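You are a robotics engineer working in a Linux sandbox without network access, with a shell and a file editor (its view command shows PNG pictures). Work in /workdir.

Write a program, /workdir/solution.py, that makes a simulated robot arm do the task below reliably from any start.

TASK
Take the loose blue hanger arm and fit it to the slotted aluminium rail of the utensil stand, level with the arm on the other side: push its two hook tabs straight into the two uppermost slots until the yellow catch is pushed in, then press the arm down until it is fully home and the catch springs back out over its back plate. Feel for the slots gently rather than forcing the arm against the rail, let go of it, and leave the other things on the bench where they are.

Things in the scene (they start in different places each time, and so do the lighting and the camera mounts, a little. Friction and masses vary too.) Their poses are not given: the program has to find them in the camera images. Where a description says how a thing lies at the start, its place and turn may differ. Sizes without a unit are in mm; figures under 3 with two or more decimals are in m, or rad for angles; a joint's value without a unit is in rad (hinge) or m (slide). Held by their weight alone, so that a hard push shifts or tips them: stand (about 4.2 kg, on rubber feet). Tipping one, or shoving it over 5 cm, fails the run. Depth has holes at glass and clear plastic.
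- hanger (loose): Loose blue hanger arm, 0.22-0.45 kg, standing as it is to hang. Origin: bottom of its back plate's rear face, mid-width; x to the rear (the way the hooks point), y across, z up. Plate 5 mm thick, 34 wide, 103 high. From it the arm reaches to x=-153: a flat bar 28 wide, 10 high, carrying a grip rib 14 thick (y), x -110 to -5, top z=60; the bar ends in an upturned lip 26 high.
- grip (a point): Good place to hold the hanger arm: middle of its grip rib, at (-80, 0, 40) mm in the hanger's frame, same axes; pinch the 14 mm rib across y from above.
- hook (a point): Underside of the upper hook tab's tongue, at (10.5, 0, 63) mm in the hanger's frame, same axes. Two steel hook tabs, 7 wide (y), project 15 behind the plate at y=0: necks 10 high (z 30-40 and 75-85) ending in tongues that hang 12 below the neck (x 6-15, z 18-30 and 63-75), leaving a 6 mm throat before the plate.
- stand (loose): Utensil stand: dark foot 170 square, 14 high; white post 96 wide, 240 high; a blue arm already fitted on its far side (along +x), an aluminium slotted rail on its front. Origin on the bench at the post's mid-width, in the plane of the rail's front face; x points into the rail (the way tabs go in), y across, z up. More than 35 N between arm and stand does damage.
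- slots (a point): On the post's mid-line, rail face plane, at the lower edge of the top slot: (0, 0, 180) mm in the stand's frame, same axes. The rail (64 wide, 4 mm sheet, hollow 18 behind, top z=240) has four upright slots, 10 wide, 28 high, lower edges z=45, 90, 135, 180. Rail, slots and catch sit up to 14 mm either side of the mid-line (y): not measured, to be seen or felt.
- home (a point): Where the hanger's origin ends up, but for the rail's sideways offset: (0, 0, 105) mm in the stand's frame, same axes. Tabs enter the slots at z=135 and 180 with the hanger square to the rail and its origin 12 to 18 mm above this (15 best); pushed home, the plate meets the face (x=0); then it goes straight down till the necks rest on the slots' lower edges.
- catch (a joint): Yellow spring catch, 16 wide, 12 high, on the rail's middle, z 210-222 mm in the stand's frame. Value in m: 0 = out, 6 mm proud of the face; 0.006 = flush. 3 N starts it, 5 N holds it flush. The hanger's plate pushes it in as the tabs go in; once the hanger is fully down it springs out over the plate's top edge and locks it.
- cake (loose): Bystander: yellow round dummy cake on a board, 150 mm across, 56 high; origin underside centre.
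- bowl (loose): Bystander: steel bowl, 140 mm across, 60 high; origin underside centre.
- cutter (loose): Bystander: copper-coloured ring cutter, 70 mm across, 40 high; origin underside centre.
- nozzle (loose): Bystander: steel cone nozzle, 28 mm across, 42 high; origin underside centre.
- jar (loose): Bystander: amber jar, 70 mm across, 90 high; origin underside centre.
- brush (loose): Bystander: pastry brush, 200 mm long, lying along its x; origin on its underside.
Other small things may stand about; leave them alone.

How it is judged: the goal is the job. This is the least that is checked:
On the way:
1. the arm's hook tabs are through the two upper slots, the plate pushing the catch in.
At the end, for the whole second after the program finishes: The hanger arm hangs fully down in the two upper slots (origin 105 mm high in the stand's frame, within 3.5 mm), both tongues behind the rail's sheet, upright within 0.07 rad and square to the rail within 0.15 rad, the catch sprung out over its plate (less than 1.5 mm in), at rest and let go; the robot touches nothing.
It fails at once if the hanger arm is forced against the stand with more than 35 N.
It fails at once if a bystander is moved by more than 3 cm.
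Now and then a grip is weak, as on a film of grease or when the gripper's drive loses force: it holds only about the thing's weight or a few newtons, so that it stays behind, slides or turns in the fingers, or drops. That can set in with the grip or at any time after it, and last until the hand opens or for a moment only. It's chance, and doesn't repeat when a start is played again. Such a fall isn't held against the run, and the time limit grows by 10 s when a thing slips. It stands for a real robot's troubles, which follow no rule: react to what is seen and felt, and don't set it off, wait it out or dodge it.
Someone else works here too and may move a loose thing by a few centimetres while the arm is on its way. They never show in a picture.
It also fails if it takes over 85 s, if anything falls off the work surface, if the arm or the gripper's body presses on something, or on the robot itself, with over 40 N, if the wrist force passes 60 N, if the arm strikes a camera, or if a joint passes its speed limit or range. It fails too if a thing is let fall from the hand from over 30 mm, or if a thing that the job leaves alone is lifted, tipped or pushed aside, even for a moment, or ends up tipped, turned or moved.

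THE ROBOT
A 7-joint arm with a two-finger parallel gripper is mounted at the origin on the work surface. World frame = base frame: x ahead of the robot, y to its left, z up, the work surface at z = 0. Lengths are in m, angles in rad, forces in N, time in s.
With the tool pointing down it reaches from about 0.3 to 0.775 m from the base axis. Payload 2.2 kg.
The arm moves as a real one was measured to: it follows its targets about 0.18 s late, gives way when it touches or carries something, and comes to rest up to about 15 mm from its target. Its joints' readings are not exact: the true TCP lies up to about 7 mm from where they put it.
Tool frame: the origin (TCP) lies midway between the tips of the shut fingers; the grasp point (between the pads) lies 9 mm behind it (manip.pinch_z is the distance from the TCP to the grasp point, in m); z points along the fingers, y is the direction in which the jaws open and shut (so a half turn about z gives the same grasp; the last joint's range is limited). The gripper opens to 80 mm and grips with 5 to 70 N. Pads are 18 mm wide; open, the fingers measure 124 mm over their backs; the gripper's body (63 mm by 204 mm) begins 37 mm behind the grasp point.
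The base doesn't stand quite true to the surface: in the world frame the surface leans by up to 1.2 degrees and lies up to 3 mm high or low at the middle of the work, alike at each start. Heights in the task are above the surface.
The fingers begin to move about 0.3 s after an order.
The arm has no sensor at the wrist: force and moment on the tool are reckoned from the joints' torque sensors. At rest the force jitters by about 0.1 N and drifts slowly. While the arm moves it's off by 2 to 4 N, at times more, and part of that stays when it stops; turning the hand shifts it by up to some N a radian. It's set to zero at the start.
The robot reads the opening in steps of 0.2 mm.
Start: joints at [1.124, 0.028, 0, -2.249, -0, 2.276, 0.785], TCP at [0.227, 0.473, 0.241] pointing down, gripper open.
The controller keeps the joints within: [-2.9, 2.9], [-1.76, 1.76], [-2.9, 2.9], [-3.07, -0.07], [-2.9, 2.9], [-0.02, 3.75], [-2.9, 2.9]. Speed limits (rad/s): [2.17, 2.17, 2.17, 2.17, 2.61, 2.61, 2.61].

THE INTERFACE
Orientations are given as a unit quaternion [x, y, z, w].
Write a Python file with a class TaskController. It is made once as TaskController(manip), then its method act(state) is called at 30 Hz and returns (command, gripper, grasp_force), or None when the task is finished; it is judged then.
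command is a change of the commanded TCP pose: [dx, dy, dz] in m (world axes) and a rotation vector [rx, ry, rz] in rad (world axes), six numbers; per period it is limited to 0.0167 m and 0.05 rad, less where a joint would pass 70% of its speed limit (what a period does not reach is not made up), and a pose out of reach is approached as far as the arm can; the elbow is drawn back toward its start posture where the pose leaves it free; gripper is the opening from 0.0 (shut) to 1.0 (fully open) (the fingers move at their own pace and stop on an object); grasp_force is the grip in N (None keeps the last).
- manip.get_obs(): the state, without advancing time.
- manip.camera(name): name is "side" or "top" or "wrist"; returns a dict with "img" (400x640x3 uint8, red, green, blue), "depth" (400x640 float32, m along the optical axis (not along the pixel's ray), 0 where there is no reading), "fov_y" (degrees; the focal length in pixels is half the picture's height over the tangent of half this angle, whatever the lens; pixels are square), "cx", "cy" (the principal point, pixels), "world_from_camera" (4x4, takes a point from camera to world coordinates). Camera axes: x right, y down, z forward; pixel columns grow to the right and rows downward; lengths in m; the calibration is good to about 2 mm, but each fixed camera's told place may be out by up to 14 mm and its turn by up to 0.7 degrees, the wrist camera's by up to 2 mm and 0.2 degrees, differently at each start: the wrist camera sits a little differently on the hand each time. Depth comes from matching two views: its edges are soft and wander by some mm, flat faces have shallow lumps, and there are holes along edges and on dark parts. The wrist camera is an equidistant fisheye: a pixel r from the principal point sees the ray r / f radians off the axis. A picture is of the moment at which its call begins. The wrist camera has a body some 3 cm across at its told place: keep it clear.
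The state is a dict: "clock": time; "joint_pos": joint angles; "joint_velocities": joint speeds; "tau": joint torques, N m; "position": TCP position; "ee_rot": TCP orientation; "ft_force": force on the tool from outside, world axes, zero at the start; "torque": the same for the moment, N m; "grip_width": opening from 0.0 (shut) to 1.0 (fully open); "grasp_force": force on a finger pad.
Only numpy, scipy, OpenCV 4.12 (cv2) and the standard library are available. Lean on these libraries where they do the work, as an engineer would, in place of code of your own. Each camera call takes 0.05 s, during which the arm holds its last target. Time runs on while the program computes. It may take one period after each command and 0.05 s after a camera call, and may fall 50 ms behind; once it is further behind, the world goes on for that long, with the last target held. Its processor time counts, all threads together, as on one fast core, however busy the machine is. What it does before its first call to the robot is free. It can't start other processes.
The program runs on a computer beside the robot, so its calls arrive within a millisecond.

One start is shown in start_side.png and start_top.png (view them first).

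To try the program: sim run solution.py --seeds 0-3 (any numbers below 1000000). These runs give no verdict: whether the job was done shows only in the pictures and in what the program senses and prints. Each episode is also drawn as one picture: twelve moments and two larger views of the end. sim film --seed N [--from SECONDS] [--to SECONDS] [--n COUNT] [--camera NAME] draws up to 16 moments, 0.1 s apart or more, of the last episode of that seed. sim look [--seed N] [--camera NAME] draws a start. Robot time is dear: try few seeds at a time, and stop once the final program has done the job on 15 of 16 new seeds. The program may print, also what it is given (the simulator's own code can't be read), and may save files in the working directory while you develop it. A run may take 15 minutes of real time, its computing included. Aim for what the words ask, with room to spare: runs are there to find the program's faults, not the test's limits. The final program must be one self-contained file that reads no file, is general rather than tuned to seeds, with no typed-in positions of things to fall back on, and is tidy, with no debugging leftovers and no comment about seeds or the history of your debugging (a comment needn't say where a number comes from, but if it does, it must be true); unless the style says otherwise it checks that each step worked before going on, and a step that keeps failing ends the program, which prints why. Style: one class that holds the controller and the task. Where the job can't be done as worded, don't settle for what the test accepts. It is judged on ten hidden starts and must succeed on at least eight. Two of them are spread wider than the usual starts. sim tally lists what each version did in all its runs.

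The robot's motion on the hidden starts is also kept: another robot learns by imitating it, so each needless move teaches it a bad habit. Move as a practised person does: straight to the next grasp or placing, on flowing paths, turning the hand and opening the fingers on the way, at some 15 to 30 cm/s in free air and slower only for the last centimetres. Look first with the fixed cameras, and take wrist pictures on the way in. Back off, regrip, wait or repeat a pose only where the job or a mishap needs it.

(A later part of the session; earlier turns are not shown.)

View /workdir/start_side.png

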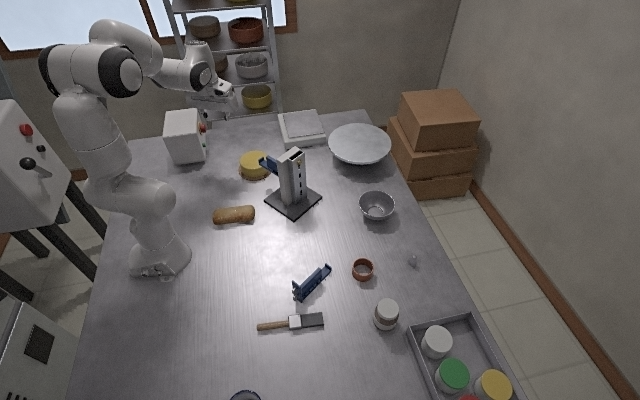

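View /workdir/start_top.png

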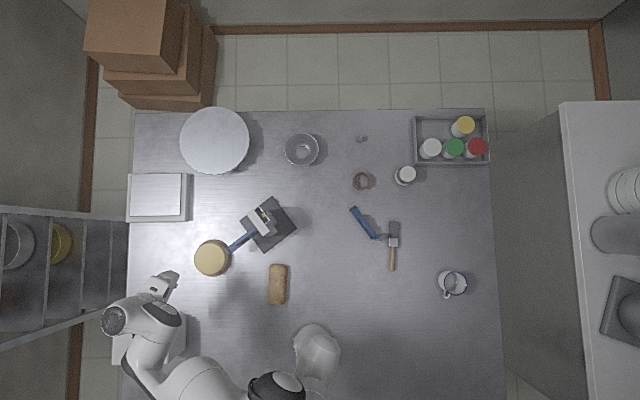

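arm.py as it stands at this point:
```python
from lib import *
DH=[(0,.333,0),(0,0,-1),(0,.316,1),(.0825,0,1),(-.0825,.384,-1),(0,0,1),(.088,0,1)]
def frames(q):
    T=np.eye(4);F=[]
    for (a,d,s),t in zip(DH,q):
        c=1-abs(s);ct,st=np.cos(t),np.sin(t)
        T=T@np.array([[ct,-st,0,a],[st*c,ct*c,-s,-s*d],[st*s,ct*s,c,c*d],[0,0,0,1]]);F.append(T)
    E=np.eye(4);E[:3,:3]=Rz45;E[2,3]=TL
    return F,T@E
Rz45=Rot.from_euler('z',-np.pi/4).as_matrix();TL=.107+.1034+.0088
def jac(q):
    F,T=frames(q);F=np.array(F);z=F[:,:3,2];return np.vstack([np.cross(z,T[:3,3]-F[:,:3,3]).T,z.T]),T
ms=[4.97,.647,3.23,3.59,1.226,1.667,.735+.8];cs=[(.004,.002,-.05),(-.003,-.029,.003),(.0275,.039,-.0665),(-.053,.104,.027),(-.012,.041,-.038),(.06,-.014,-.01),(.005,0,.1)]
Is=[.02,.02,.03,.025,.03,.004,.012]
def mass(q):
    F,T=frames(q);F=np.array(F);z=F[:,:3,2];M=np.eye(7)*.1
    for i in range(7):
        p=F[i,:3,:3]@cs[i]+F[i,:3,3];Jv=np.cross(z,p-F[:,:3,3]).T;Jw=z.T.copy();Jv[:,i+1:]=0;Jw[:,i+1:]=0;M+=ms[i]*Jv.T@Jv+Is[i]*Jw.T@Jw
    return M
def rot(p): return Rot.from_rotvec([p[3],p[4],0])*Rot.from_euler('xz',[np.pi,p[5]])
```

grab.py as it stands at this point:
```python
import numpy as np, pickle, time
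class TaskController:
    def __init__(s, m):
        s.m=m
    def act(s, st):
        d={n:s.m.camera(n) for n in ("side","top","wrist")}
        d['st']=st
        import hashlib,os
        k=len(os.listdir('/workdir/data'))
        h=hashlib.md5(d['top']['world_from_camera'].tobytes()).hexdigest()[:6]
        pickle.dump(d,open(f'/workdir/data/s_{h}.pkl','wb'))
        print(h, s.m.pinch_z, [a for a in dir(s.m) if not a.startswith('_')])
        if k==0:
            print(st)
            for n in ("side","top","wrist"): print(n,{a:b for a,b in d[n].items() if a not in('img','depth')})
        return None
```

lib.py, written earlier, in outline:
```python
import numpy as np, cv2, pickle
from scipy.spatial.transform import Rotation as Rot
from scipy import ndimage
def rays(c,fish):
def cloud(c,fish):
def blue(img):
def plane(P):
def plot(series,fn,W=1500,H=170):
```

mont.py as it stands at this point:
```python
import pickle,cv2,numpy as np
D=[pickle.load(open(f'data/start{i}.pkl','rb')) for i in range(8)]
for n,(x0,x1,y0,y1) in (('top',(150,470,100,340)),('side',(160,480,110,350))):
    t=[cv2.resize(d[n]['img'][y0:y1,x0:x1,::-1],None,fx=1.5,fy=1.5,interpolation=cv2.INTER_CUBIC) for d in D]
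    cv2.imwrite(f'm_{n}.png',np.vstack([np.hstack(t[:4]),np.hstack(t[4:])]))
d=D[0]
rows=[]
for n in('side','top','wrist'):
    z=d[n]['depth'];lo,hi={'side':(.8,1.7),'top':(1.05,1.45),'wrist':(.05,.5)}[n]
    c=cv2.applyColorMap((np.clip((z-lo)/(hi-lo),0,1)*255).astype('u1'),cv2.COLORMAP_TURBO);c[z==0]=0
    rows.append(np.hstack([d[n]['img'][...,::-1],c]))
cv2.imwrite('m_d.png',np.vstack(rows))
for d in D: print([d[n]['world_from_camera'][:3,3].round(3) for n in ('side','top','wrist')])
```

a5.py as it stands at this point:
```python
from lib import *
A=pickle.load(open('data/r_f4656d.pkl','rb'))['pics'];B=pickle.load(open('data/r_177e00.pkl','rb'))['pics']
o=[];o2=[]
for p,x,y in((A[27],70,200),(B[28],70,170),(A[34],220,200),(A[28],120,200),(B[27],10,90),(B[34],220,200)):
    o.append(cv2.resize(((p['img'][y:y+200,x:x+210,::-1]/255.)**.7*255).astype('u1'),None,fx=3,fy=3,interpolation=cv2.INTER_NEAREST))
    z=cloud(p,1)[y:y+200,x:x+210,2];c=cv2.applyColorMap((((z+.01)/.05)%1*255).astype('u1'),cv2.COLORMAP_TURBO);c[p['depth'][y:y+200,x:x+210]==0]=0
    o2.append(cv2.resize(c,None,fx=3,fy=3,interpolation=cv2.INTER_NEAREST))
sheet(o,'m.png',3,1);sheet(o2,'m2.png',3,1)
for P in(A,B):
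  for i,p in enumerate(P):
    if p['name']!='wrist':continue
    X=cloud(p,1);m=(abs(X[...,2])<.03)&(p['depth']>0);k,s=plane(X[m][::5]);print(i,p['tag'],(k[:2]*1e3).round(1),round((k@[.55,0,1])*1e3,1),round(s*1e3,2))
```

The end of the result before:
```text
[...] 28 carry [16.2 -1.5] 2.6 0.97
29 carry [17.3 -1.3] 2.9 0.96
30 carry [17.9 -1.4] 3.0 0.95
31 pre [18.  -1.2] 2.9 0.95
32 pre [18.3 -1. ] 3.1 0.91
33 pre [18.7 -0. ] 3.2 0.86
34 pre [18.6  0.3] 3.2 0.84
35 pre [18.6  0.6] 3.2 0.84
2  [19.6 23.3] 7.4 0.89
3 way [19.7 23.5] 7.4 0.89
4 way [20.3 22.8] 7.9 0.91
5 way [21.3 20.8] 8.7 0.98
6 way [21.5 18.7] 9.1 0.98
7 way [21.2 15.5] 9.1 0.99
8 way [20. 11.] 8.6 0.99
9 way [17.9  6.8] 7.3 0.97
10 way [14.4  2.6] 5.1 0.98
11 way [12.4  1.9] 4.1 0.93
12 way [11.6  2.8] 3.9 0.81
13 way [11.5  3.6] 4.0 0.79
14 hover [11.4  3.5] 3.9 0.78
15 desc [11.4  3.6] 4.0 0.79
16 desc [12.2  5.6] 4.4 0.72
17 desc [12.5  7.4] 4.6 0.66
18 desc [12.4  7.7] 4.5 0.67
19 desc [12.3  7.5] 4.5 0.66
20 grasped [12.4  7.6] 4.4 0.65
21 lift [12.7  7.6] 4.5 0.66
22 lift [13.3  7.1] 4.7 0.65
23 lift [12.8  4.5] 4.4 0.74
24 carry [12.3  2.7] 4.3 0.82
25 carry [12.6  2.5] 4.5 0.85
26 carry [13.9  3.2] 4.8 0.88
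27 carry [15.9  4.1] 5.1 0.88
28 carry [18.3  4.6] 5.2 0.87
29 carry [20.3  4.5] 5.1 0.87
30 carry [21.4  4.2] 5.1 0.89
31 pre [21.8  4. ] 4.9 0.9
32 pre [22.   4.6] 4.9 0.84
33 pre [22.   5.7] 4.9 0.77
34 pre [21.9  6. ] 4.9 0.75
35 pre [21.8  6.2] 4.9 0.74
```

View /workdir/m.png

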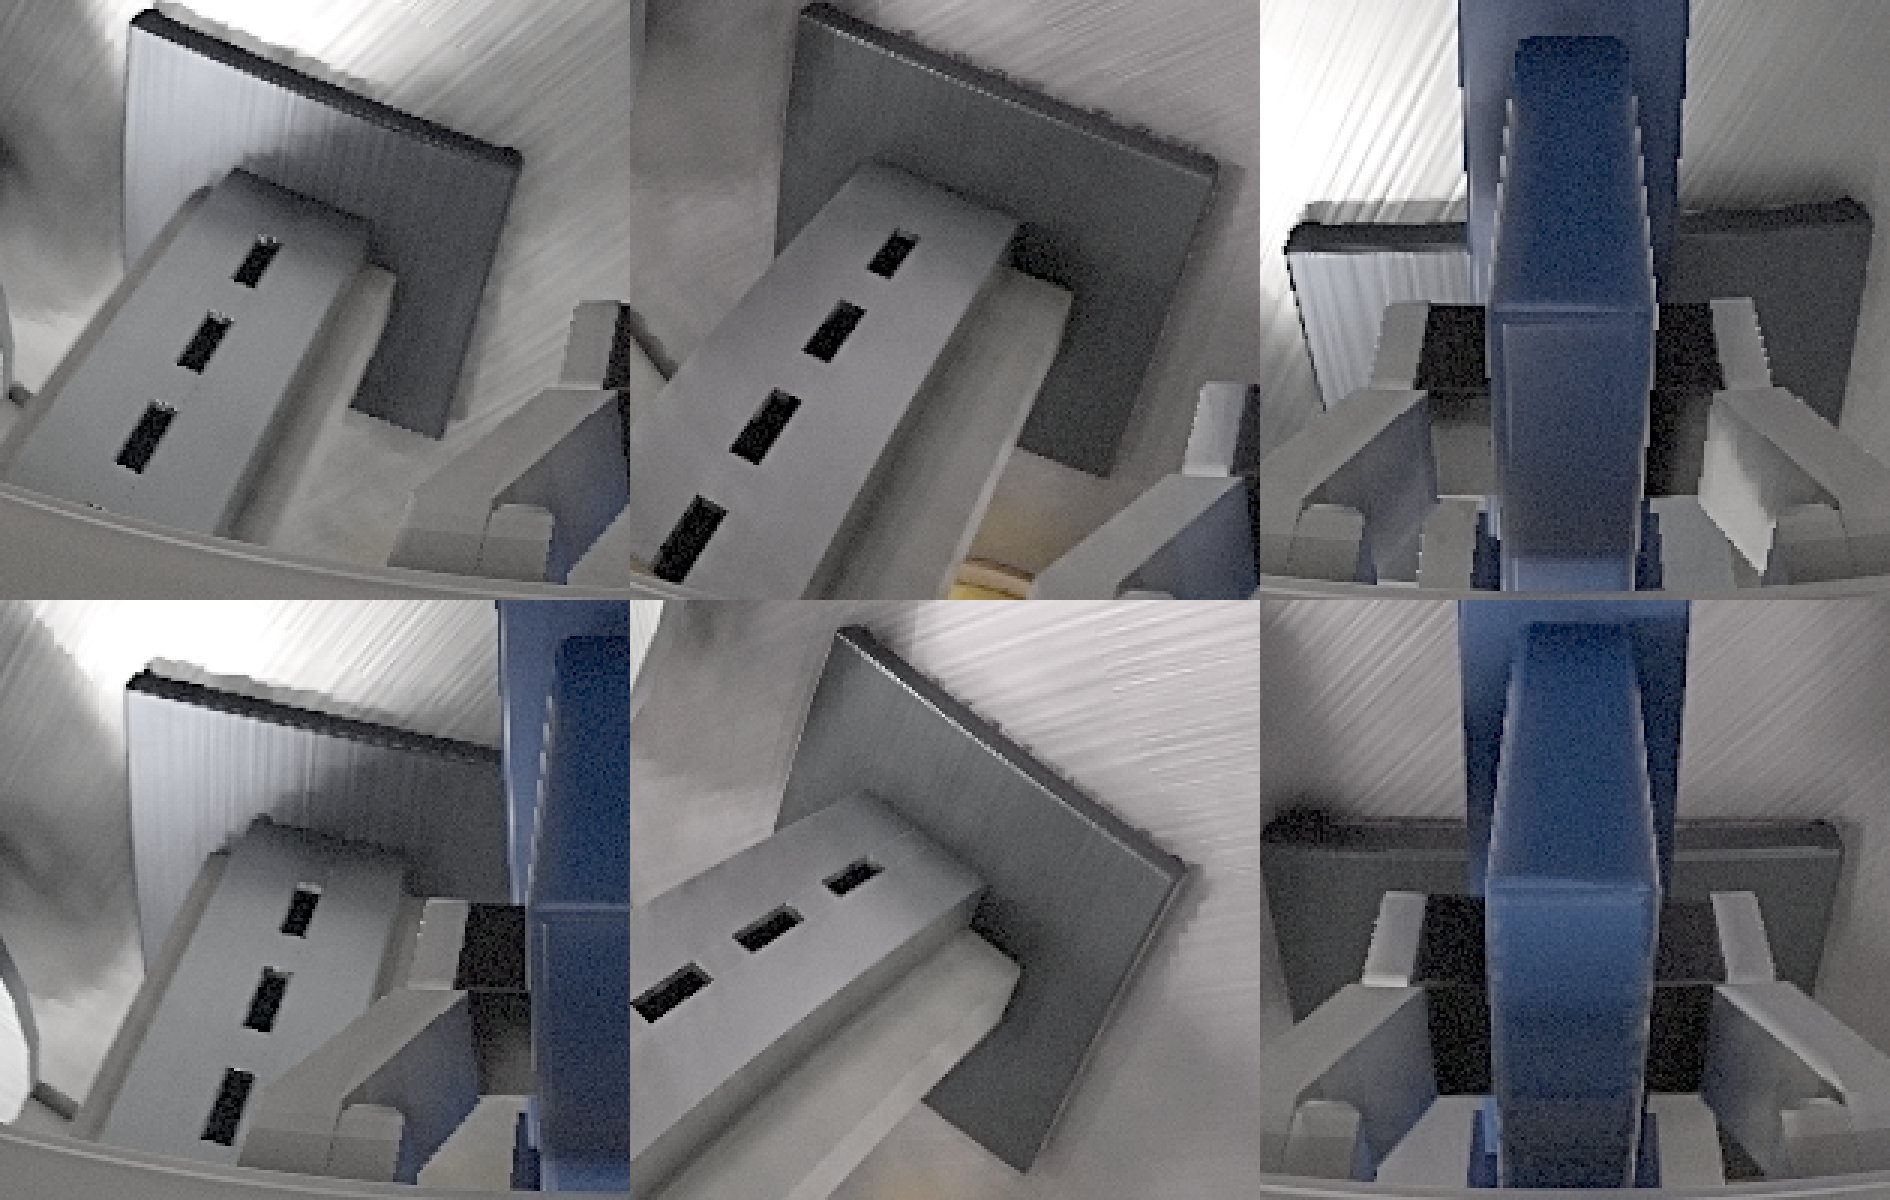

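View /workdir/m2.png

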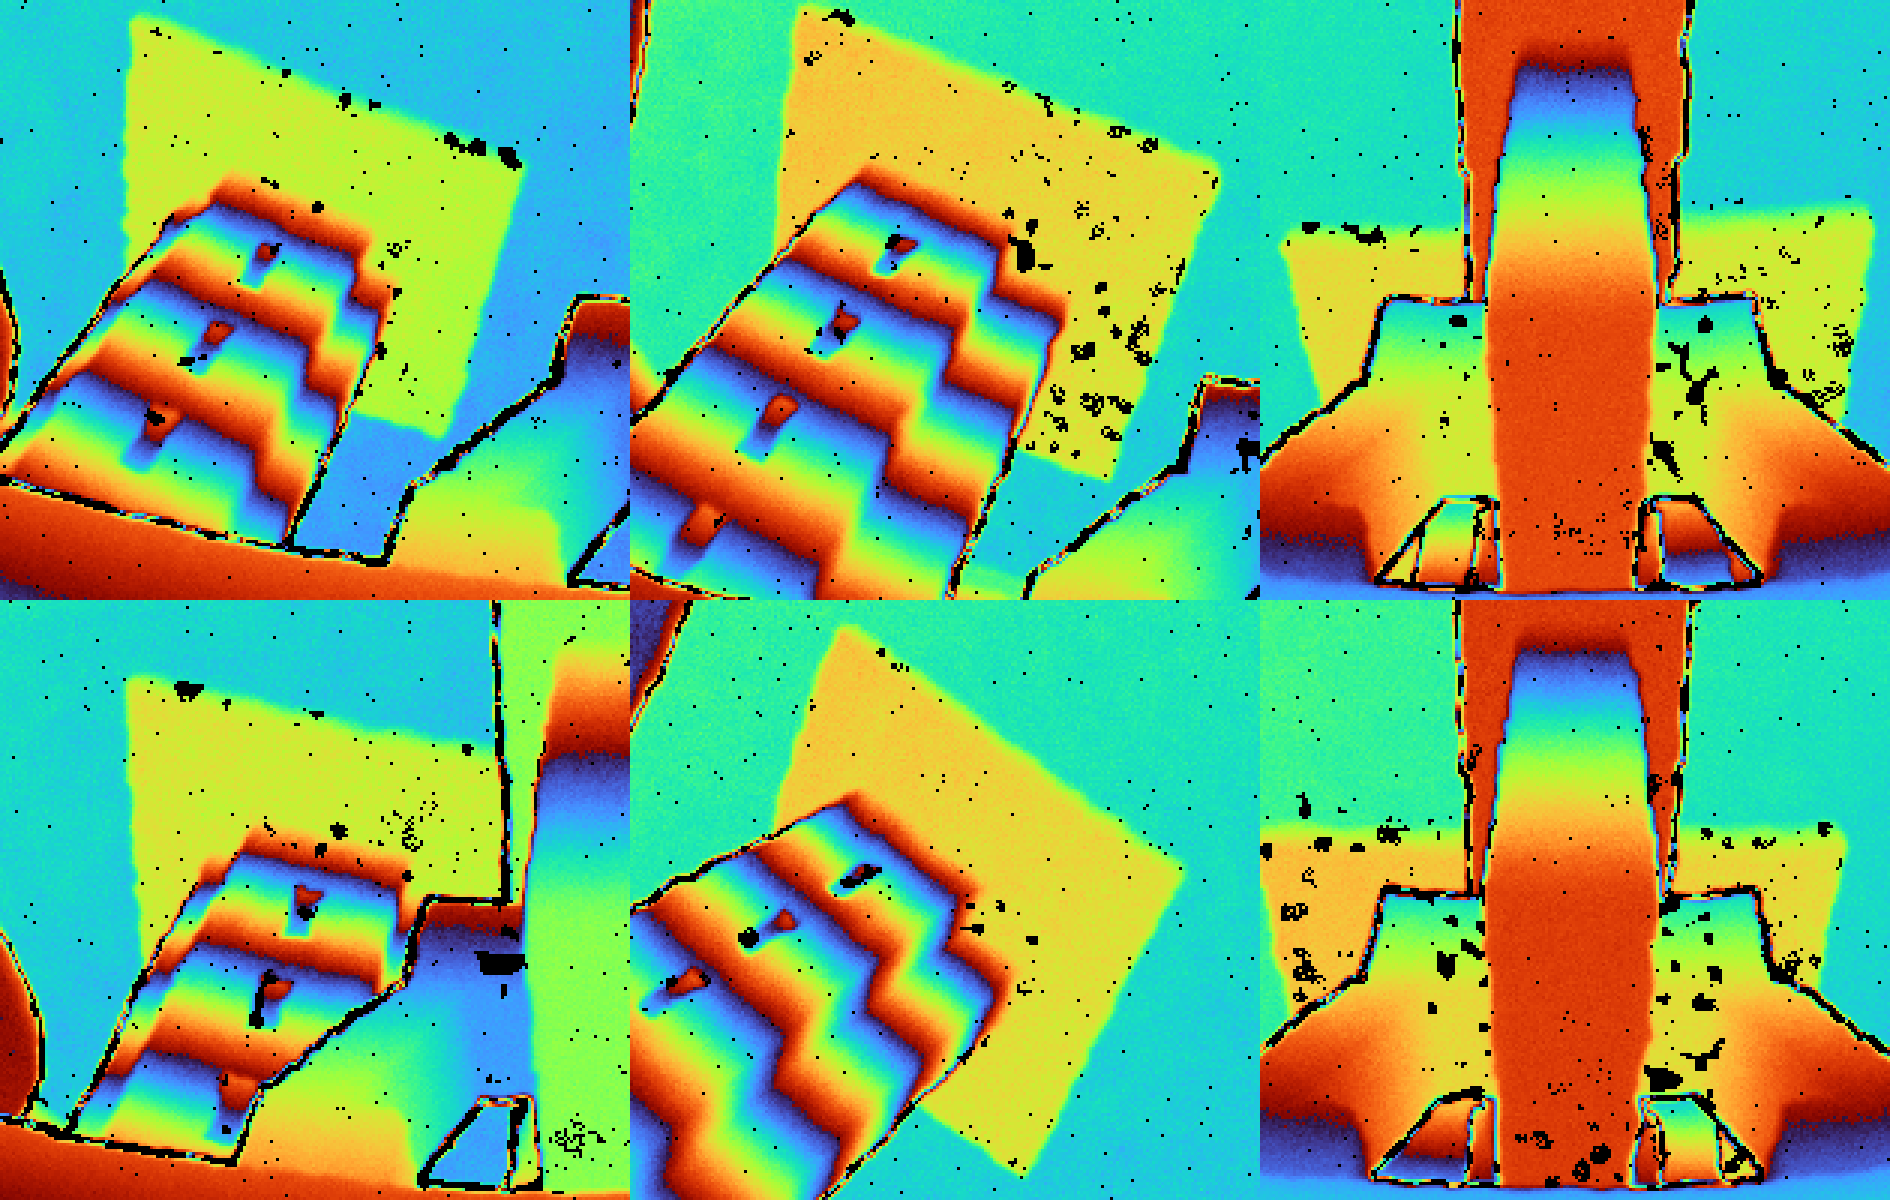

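```bash
cd /workdir; cat > a6.py <<'E'
from arm import *
import itertools,sys
from multiprocessing import Pool
np.set_printoptions(suppress=True,linewidth=150,precision=2)
P=np.load('armp.npy');s=1/P[15];Kx=np.repeat(P[:2],3)*s;Dx=np.r_[[37]*3,[2]*3]*P[2]*s;Kq=np.array([40,30,50,25,35,25,10.]);Dq=np.array([4,6,5,5,3,2,1.])*P[3]*s;fr=P[5:12]*s
def R(p): return Rot.from_euler('ZYX',p[3:]+[0,0,np.pi])
def ik(x,p,r,n=2):
    for _ in range(n):
        a,T=jac(x);x=x+np.linalg.pinv(a)@np.r_[p-T[:3,3],(r*Rot.from_matrix(T[:3,:3]).inv()).as_rotvec()]
    return x
def run(seed,kp,ki,ff,lam,lag=.18,v0=.02):
    g=np.random.default_rng(seed);sy=g.uniform(2,2.7);ex=np.array([np.cos(sy),np.sin(sy),0]);ey=np.array([-ex[1],ex[0],0]);o=np.array([g.uniform(.44,.62),g.uniform(.1,.24),.15])
    pose=lambda x,y,z,a=0:np.r_[o+ex*x+ey*y+[0,0,z],sy-np.pi+a,0,0]
    p0=pose(-.15,.25,.05,g.uniform(-.3,2));p1=pose(-.15,0,.05);p2=pose(-.095,0,0);p3=pose(-.065,0,0)
    mv=[(0,1.8,p1-p0),(1.2,1.3,p2-p1),(2.1,.5,np.r_[g.normal(0,.001,3),g.normal(0,.003,3)]),(2.6,1.4,p3-p2)]
    f=lambda u:u*u*(3-2*u)
    ref=lambda t:p0+sum(d*f(np.clip((t-a)/T,0,1)) for a,T,d in mv)
    q=ik(np.array([0,.4,0,-1.9,0,2.3,.785-p0[3]]),p0[:3],R(p0),10);qd=q.copy();v=q*0;fc=q*0;buf=[q]*8;dt=1/60;I=np.zeros(6);I[2]=.008;out=[]
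    for k in range(125):
        t=k/30;J,T=jac(q);l=ref(t-lag);e=np.r_[l[:3]-T[:3,3],(R(l)*Rot.from_matrix(T[:3,:3]).inv()).as_rotvec()]
        I+=ki*e/30;K=J.T@(Kx[:,None]*J)+np.diag(Kq)
        a,b=ref(t-.05-1/60),ref(t-.05+1/60);tw=np.r_[b[:3]-a[:3],(R(b)*R(a).inv()).as_rotvec()]*30
        K2=J.T@(np.r_[[400]*3,[15]*3][:,None]*J)+np.diag(Kq)
        u=I+kp*e+ff*J@np.linalg.solve(K2,fr*np.tanh(np.linalg.pinv(J)@(tw+lam*e)/v0))
        r=ref(t);qd=ik(qd,r[:3]+u[:3],Rot.from_rotvec(u[3:])*R(r));m=mass(q)*P[14]*s;Dm=J.T@(Dx[:,None]*J)+np.diag(Dq);A=np.linalg.inv(m/dt+Dm+K*dt/2)
        te=e[:3]+np.cross(e[3:],ex*.08+[0,0,.03]);out.append([te@ex,te@ey,te[2],*e[3:]])
        for _ in range(2):
            buf.append(qd);qc=buf[-6]*.4+buf[-7]*.6;v=A@(K@(qc-q)+m@v/dt-J[2]*3+P[16:]*s+fc)
            for _ in range(4):
                for a in range(7):
                    nf=min(max(fc[a]-v[a]/A[a,a],-fr[a]),fr[a]);v=v+A[a]*(nf-fc[a]);fc[a]=nf
            q=q+v*dt
    return np.array(out)*1e3
def ev(c):
    o=np.array([run(i,*c) for i in range(6)]);return c,abs(o[:,95:115]).max(1).mean(0),abs(o[:,30:90]).max(1).mean(0),o[0]
with Pool(4) as p:
    S=[]
    for c,a,b,o in p.imap(ev,[(0,2,0,0),(.5,4,0,0),(1,6,0,0),(1.3,8,0,0),(0,2,1,0),(.5,4,1,0),(1,6,1,0),(.5,4,1,2),(.5,4,.7,2),(.5,3,.7,4),(.3,3,1,1),(.5,4,1,2,.18,.05),(.7,4,1,1,.18,.02),(.5,4,1,2,.2,.02)]):
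        print(c,a,b);S.append((str(c),np.arange(20,125)/30,o[20:,:3]))
plot([S[i] for i in(1,2,3,5,7,8,11)],'p0.png')
E
OMP_NUM_THREADS=1 python3 a6.py
```

View /workdir/p0.png

```text
(0, 2, 0, 0) [1.02 1.31 1.63 1.63 2.03 4.18] [10.08 11.42  6.11 14.06 27.73 18.21]
(0.5, 4, 0, 0) [2.85 1.59 2.69 2.04 2.96 3.63] [ 7.89  9.01  5.99 10.79 19.42 10.76]
(1, 6, 0, 0) [18.25 12.4   3.7   8.81 11.71 40.15] [14.38 11.46  8.6  13.08 15.68 33.02]
(1.3, 8, 0, 0) [ 670.99  618.66  685.52 1727.64 1851.17 1708.82] [133.51  87.28  41.27 162.12  69.6  223.83]
(0, 2, 1, 0) [1.01 1.17 1.43 2.27 2.43 5.35] [ 5.94  8.14  4.09  6.61  8.6  14.7 ]
(0.5, 4, 1, 0) [1.42 1.35 0.88 2.3  1.92 4.83] [3.99 6.18 2.68 5.24 6.78 8.93]
(1, 6, 1, 0) [4.91 3.33 2.07 3.01 3.9  9.62] [ 7.19  5.67  3.6   6.88  6.1  15.04]
(0.5, 4, 1, 2) [1.61 1.4  1.36 1.79 1.64 4.1 ] [4.16 5.95 2.96 4.62 6.43 8.52]
(0.5, 4, 0.7, 2) [2.2  1.73 1.87 1.81 1.96 4.38] [ 5.44  7.12  4.44  6.51 11.45  9.16]
(0.5, 3, 0.7, 4) [1.7  1.48 1.71 1.64 2.1  3.08] [ 5.9   6.91  5.05  5.87 12.04  9.74]
(0.3, 3, 1, 1) [0.81 1.06 0.7  2.03 2.09 4.09] [ 4.6   6.63  3.16  4.96  7.09 10.92]
(0.5, 4, 1, 2, 0.18, 0.05) [1.94 1.84 2.18 1.23 2.4  5.91] [4.62 5.74 3.43 5.87 8.22 9.15]
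(0.7, 4, 1, 1, 0.18, 0.02) [1.21 1.19 1.43 1.83 1.76 3.97] [4.49 5.87 2.7  4.71 6.52 8.62]
(0.5, 4, 1, 2, 0.2, 0.02) [0.89 1.35 1.51 1.63 1.52 2.7 ] [3.99 4.2  3.32 4.48 6.32 5.96]
```

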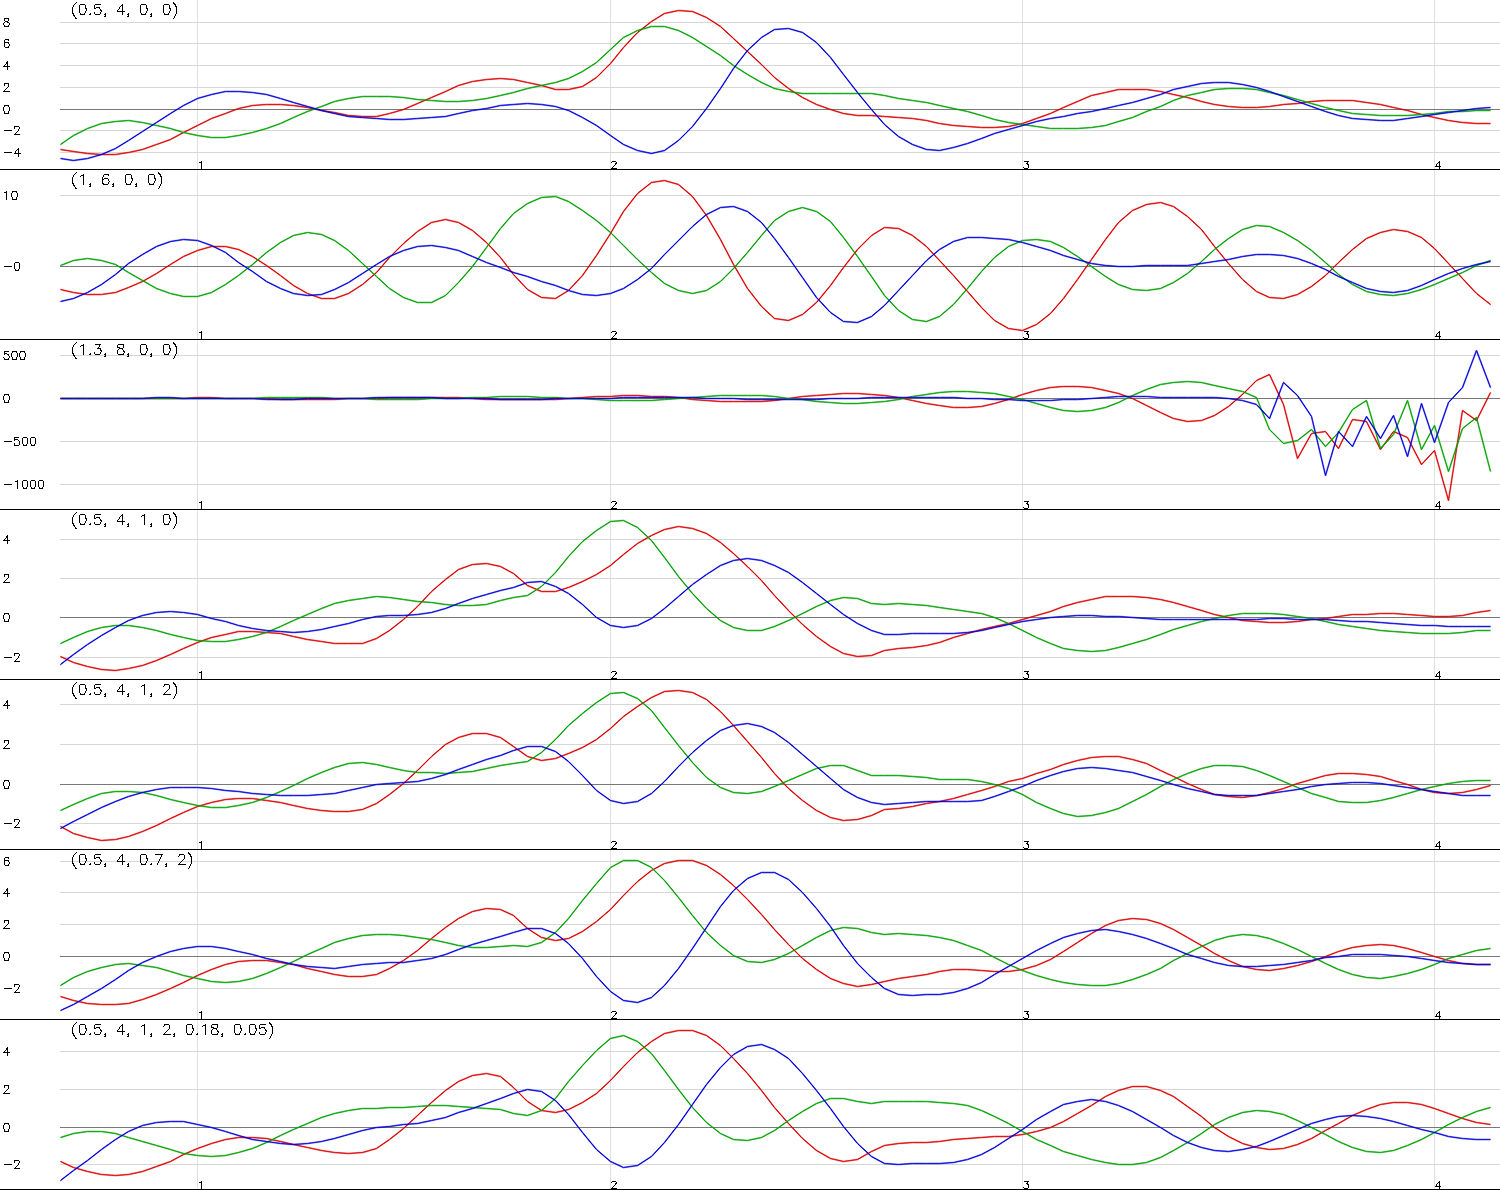

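```bash
cd /workdir; python3 - <<'E'
s=open('a6.py').read()
s=s.replace("lag=.18,v0=.02","lag=.2,v0=.001,lead=0,kx=400,rate=.6").replace("(2.6,1.4,p3-p2)","(2.1,1.9,p3-p2)").replace("out=[]","out=[];sg=np.zeros(7)")
s=s.replace("l=ref(t-lag)","l=(ref(t-lag-.06)+ref(t-lag+.06))/2").replace("t-.05","t-lead").replace("[400]*3,[15]*3","[kx]*3,[kx/30]*3")
s=s.replace("u=I+kp*e+ff*J@np.linalg.solve(K2,fr*np.tanh(np.linalg.pinv(J)@(tw+lam*e)/v0))","sg=np.clip(sg+np.clip(np.linalg.pinv(J)@(tw+lam*e)/30/v0,-rate,rate),-1,1);u=I+kp*e+ff*J@np.linalg.solve(K2,fr*sg)")
a=s.index("[(0,2,0,0)");b=s.index("):\n        print(c")
s=s[:a]+"[(.3,2.5,0,0),(.3,2.5,1,0),(.5,3,1,0),(.5,4,1,0),(.3,2,1,0),(.4,3,.8,0),(.4,3,1,0,.2,.002),(.4,3,1,0,.2,.0005),(.4,3,1,0,.2,.001,.06),(.4,3,1,0,.2,.0005,.06),(.4,3,1,0,.2,.001,0,270),(.4,3,1,0,.2,.001,.04,270),(.4,3,1,.3,.2,.001),(.4,2,1,.5,.2,.001),(.4,3,1,0,.22),(.4,3,1,0,.2,.001,0,300,.35)]"+s[b:]
open('a7.py','w').write(s)
E
OMP_NUM_THREADS=1 python3 a7.py
```

```text
(0.3, 2.5, 0, 0) [0.54 1.01 0.86 1.   2.49 1.09] [ 8.11  7.5   5.34 12.12 22.86  9.94]
(0.3, 2.5, 1, 0) [0.38 0.45 0.3  1.27 0.43 0.86] [4.21 4.05 3.88 4.91 6.72 5.9 ]
(0.5, 3, 1, 0) [0.51 0.58 0.35 1.36 0.5  0.91] [3.85 3.83 3.56 4.42 6.39 4.82]
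(0.5, 4, 1, 0) [0.71 0.84 0.53 1.97 0.77 1.31] [3.61 3.76 3.3  4.5  6.01 4.64]
(0.3, 2, 1, 0) [0.48 0.52 0.25 1.29 0.64 1.03] [4.24 4.06 3.93 5.23 6.99 6.34]
(0.4, 3, 0.8, 0) [0.42 0.56 0.43 1.27 0.73 0.82] [4.87 4.66 4.15 5.66 9.98 5.77]
(0.4, 3, 1, 0, 0.2, 0.002) [0.5  0.54 0.4  1.28 0.48 0.86] [3.94 3.88 3.56 4.05 6.41 5.25]
(0.4, 3, 1, 0, 0.2, 0.0005) [0.56 0.55 0.33 1.56 0.53 0.95] [3.92 3.88 3.71 5.49 6.45 5.12]
(0.4, 3, 1, 0, 0.2, 0.001, 0.06) [0.54 0.54 0.35 1.55 0.45 1.03] [3.73 4.04 3.08 4.02 7.15 5.26]
(0.4, 3, 1, 0, 0.2, 0.0005, 0.06) [0.53 0.48 0.3  1.26 0.45 0.91] [3.71 4.01 3.1  4.75 7.16 5.23]
(0.4, 3, 1, 0, 0.2, 0.001, 0, 270) [0.46 0.34 0.33 1.52 0.45 1.16] [3.52 3.19 3.92 4.47 7.07 4.73]
(0.4, 3, 1, 0, 0.2, 0.001, 0.04, 270) [0.53 0.37 0.42 1.49 0.41 1.14] [3.31 3.14 3.56 3.9  6.18 4.79]
(0.4, 3, 1, 0.3, 0.2, 0.001) [0.48 0.49 0.34 1.58 0.47 1.14] [3.93 3.9  3.66 4.29 6.41 5.15]
(0.4, 2, 1, 0.5, 0.2, 0.001) [0.46 0.67 0.26 0.99 0.73 1.2 ] [4.05 3.95 3.86 4.31 6.89 5.88]
(0.4, 3, 1, 0, 0.22) [0.47 0.39 0.37 1.32 0.5  0.77] [3.73 2.56 4.17 4.71 6.34 4.11]
(0.4, 3, 1, 0, 0.2, 0.001, 0, 300, 0.35) [0.44 0.36 0.31 1.52 0.43 1.1 ] [3.5  3.45 3.64 4.97 7.04 4.96]
```

```bash
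cd /workdir; sed -i 's/print(h, s.m.pinch_z.*/print("ID",h)/' grab.py; sim run grab.py --seeds 8-31 > o.txt; awk '/^seed [0-9]+:/{s=$2+0} /ID/{print "mv data/s_"$2".pkl data/start"s".pkl"}' o.txt | sh; tail -3 o.txt; cat > mont.py <<'E'
from lib import *
import os
D=[pickle.load(open(f'data/start{i}.pkl','rb')) for i in range(8,32) if os.path.exists(f'data/start{i}.pkl')]
sheet([cv2.putText(d['top']['img'][95:310,160:460,::-1].copy(),str(i+8),(5,210),0,.6,(0,0,255),2) for i,d in enumerate(D)],'m.png',5,1.3)
E
python3 mont.py
cat > a8.py <<'E'
from lib import *
A=pickle.load(open('data/r_f4656d.pkl','rb'))['pics'];B=pickle.load(open('data/r_177e00.pkl','rb'))['pics']
o=[]
for p,so,sy in((A[10],(.632,.174),2.057),(A[27],(.632,.174),2.057),(A[6],(.632,.174),2.057),(B[28],(.577,.235),2.35),(B[26],(.577,.235),2.35),(B[6],(.577,.235),2.35)):
    X=cloud(p,1);ok=p['depth']>0;k,s=plane(X[ok&(abs(X[...,2])<.03)][::5]);Q=(Rot.from_rotvec([k[1],-k[0],0])*Rot.from_euler('z',sy)).inv().apply(X[ok]-[*so,k@[*so,1]])
    Q=Q[(Q[:,2]>.01)&(Q[:,2]<.25)&(abs(Q[:,1])<.11)&(Q[:,0]>-.1)&(Q[:,0]<.22)];Q=Q[np.argsort(Q[:,2])]
    im=np.zeros((441,641,3),'u1');im[::20]=50;im[:,::20]=50;im[220]=im[:,200]=120
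    im[((Q[:,1]+.11)*2000).astype(int),((Q[:,0]+.1)*2000).astype(int)]=cv2.applyColorMap((Q[:,2]/.25*255).astype('u1'),cv2.COLORMAP_TURBO)[:,0];o.append(im)
for p,ho,hy in ((B[14],(.4127,-.0929),-2.909),(B[17],(.4127,-.0929),-2.909),(B[20],(.4127,-.0929),-2.909)):
    X=cloud(p,1);ok=p['depth']>0;k,s=plane(X[ok&(abs(X[...,2])<.03)][::5]);Q=(Rot.from_rotvec([k[1],-k[0],0])*Rot.from_euler('z',hy)).inv().apply(X[ok&blue(p['img'])]-[*ho,k@[*ho,1]])
    im=np.zeros((441,641,3),'u1');im[::30]=50;im[:,::30]=50
    im[(300-Q[:,2]*3000).astype(int).clip(0,440),(540+Q[:,0]*3000).astype(int).clip(0,640)]=255;im[(375-Q[:,1]*3000).astype(int).clip(0,440),(540+Q[:,0]*3000).astype(int).clip(0,640)]=(0,200,255);o.append(im)
sheet(o,'m2.png',3,1)
E
python3 a8.py
```

View /workdir/m.png

View /workdir/m2.png

```text
  printed:
    ID 4ccf5a
24 run
```

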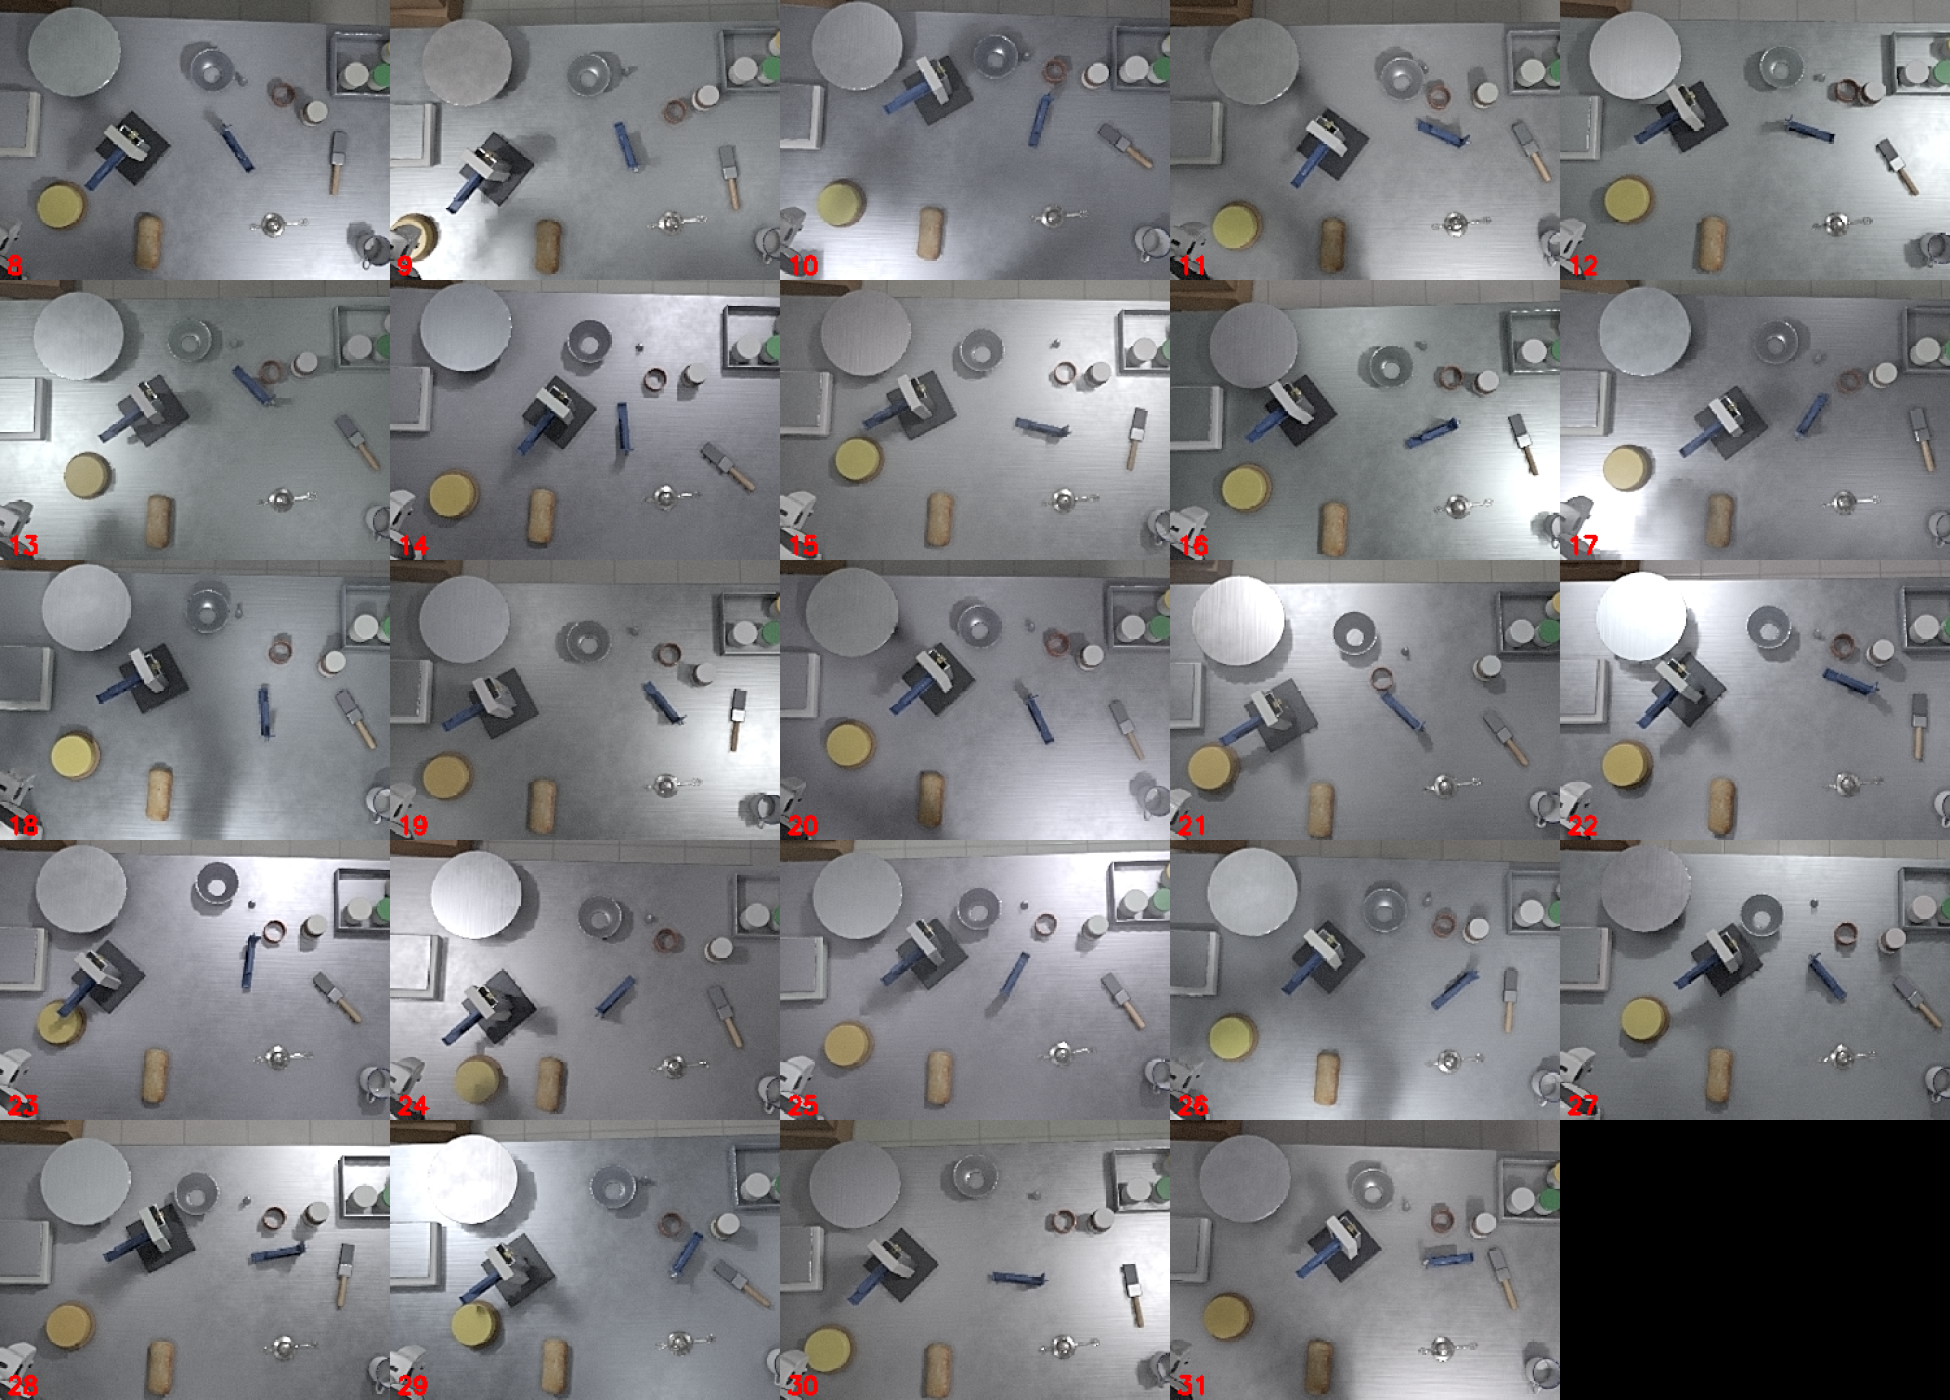

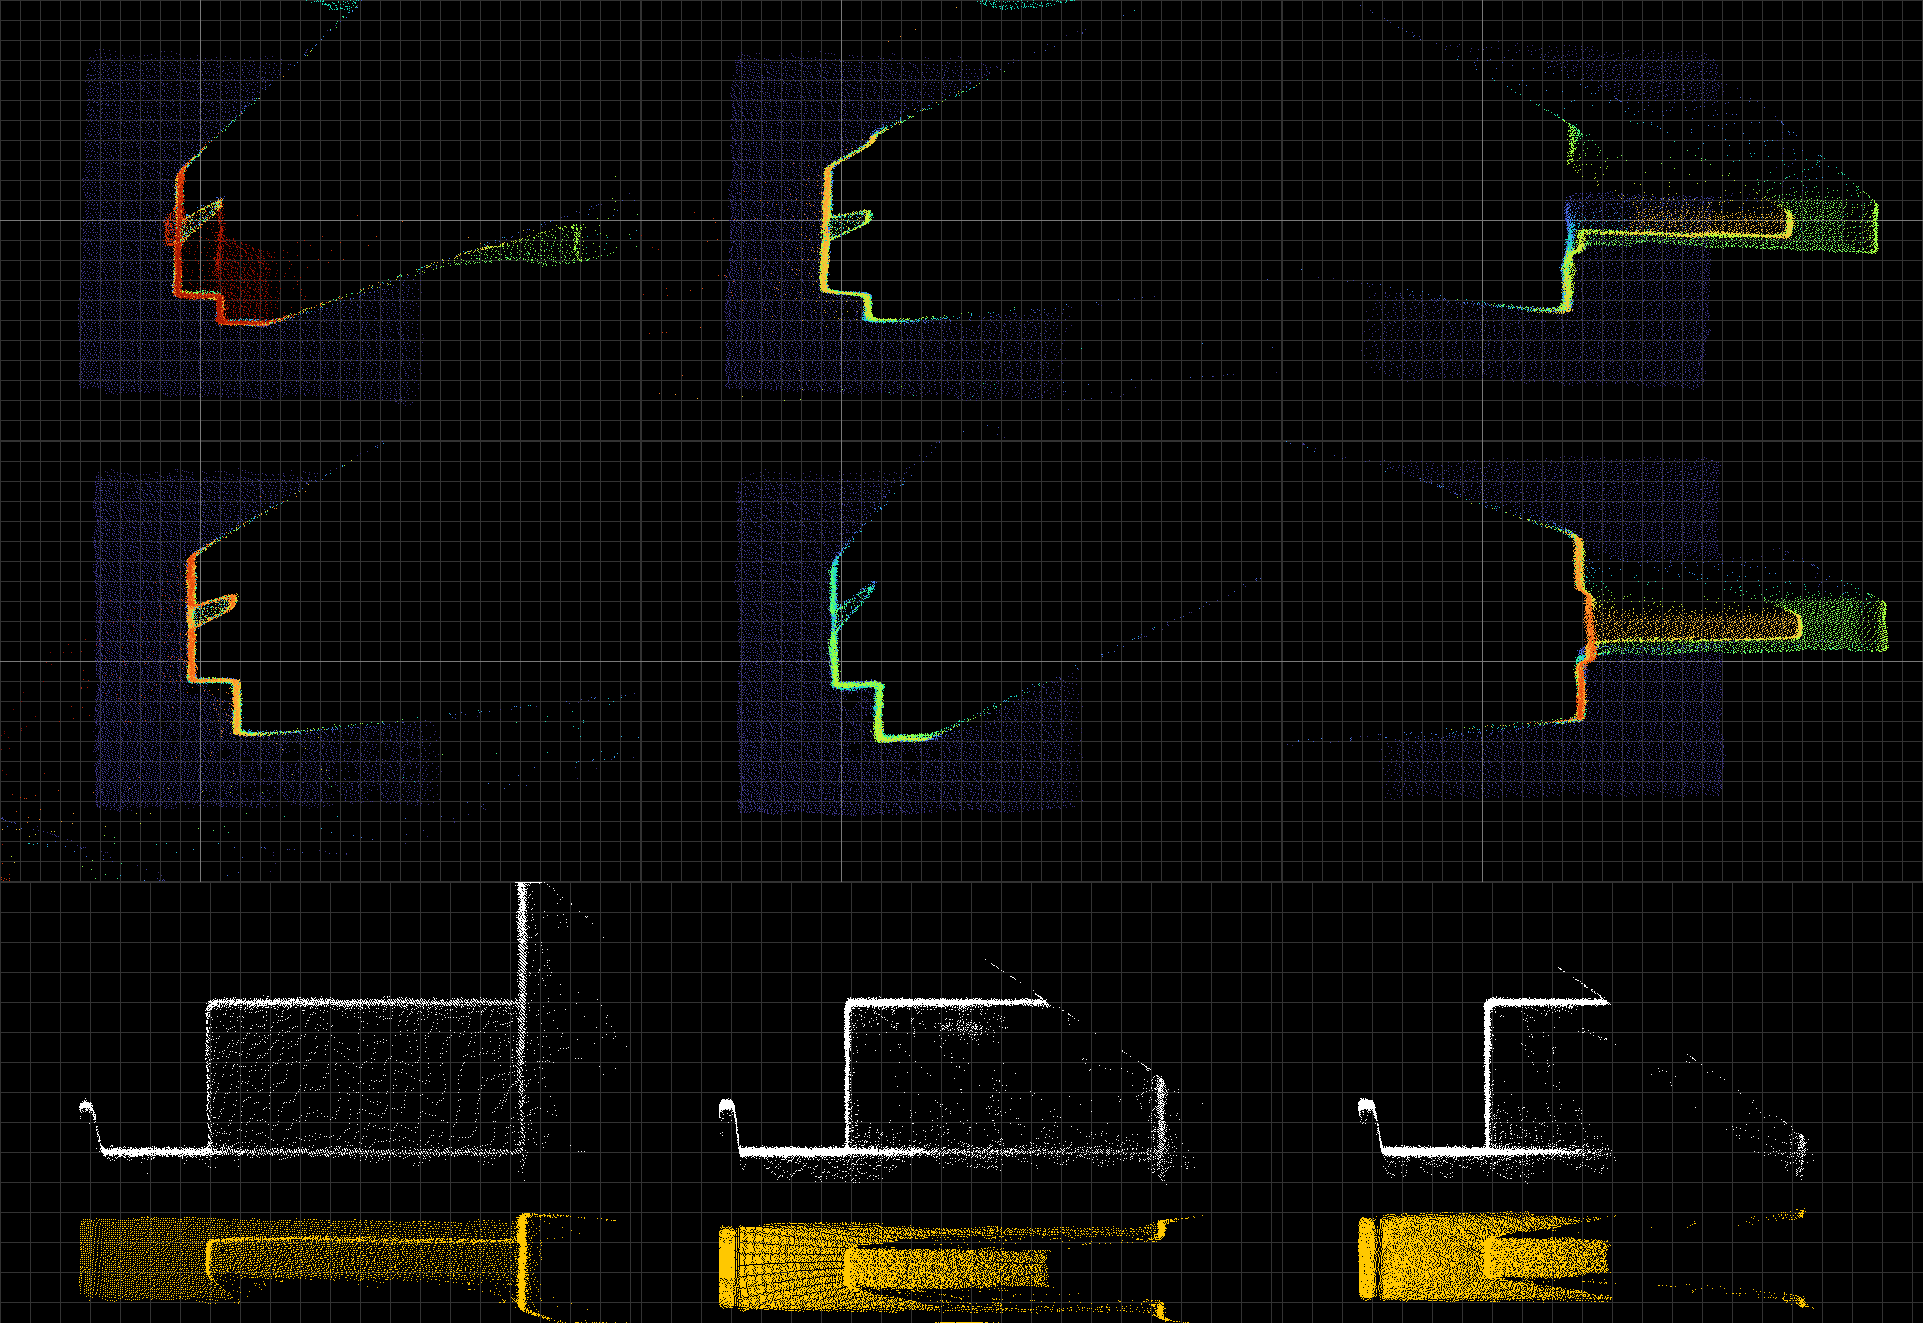

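```bash
cd /workdir; cat > a9.py <<'E'
from arm import *
np.set_printoptions(suppress=True,linewidth=170,precision=2)
def ik(p,yaw,pitch):
    a=np.arctan2(p[1],p[0]);x=np.array([a,.4,0,-2,0,2.4,a+.785-yaw])
    for s in np.r_[np.linspace(0,1,8),1,1,1]:
        r=Rot.from_euler('ZYX',[yaw,pitch*s,np.pi]);J,T=jac(x);J[:,2]=0;x=x+np.clip(np.linalg.pinv(J)@np.r_[p-T[:3,3],(r*Rot.from_matrix(T[:3,:3]).inv()).as_rotvec()],-.4,.4)
    return x
for r in(.42,.5,.58,.66):
  for yaw in(3.927,-2.356):
    print(r,yaw,*[ik(np.array([r,0,.04]),yaw,p)[4:] for p in(-.3,-.2,-.1,0,.1,.2,.3,.4)])
E
python3 a9.py
```

```text
0.42 3.927 [-0.36  2.54 -2.77] [-0.31  2.67 -2.84] [-0.21  2.79 -2.95] [ 0.    2.91 -3.14] [ 0.48  3.   -3.55] [ 1.04  3.   -4.06] [ 1.43  2.95 -4.44] [ 1.67  2.88 -4.71]
0.42 -2.356 [-0.36  2.54  3.51] [-0.31  2.67  3.44] [-0.21  2.79  3.34] [0.   2.91 3.14] [0.48 3.   2.73] [1.04 3.   2.23] [1.43 2.95 1.85] [1.67 2.88 1.58]
0.5 3.927 [-0.31  2.42 -2.84] [-0.25  2.55 -2.9 ] [-0.15  2.67 -2.99] [ 0.    2.79 -3.14] [ 0.27  2.88 -3.39] [ 0.68  2.93 -3.75] [ 1.08  2.92 -4.12] [ 1.38  2.87 -4.43]
0.5 -2.356 [-0.31  2.42  3.44] [-0.25  2.55  3.38] [-0.15  2.67  3.29] [0.   2.79 3.14] [0.27 2.88 2.89] [0.68 2.93 2.53] [1.08 2.92 2.16] [1.38 2.87 1.86]
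0.58 3.927 [-0.27  2.28 -2.89] [-0.21  2.41 -2.95] [-0.12  2.53 -3.03] [ 0.    2.65 -3.14] [ 0.19  2.75 -3.31] [ 0.46  2.82 -3.56] [ 0.78  2.85 -3.86] [ 1.1   2.84 -4.15]
0.58 -2.356 [-0.27  2.28  3.39] [-0.21  2.41  3.33] [-0.12  2.53  3.26] [0.   2.65 3.14] [0.19 2.75 2.97] [0.46 2.82 2.73] [0.78 2.85 2.43] [1.1  2.84 2.13]
0.66 3.927 [-0.23  2.11 -2.95] [-0.17  2.24 -2.99] [-0.1   2.37 -3.05] [ 0.    2.49 -3.14] [ 0.14  2.59 -3.26] [ 0.32  2.68 -3.43] [ 0.57  2.74 -3.65] [ 0.84  2.76 -3.9 ]
0.66 -2.356 [-0.23  2.11  3.34] [-0.17  2.24  3.29] [-0.1   2.37  3.23] [0.   2.49 3.14] [0.14 2.59 3.02] [0.32 2.68 2.85] [0.57 2.74 2.63] [0.84 2.76 2.38]
```

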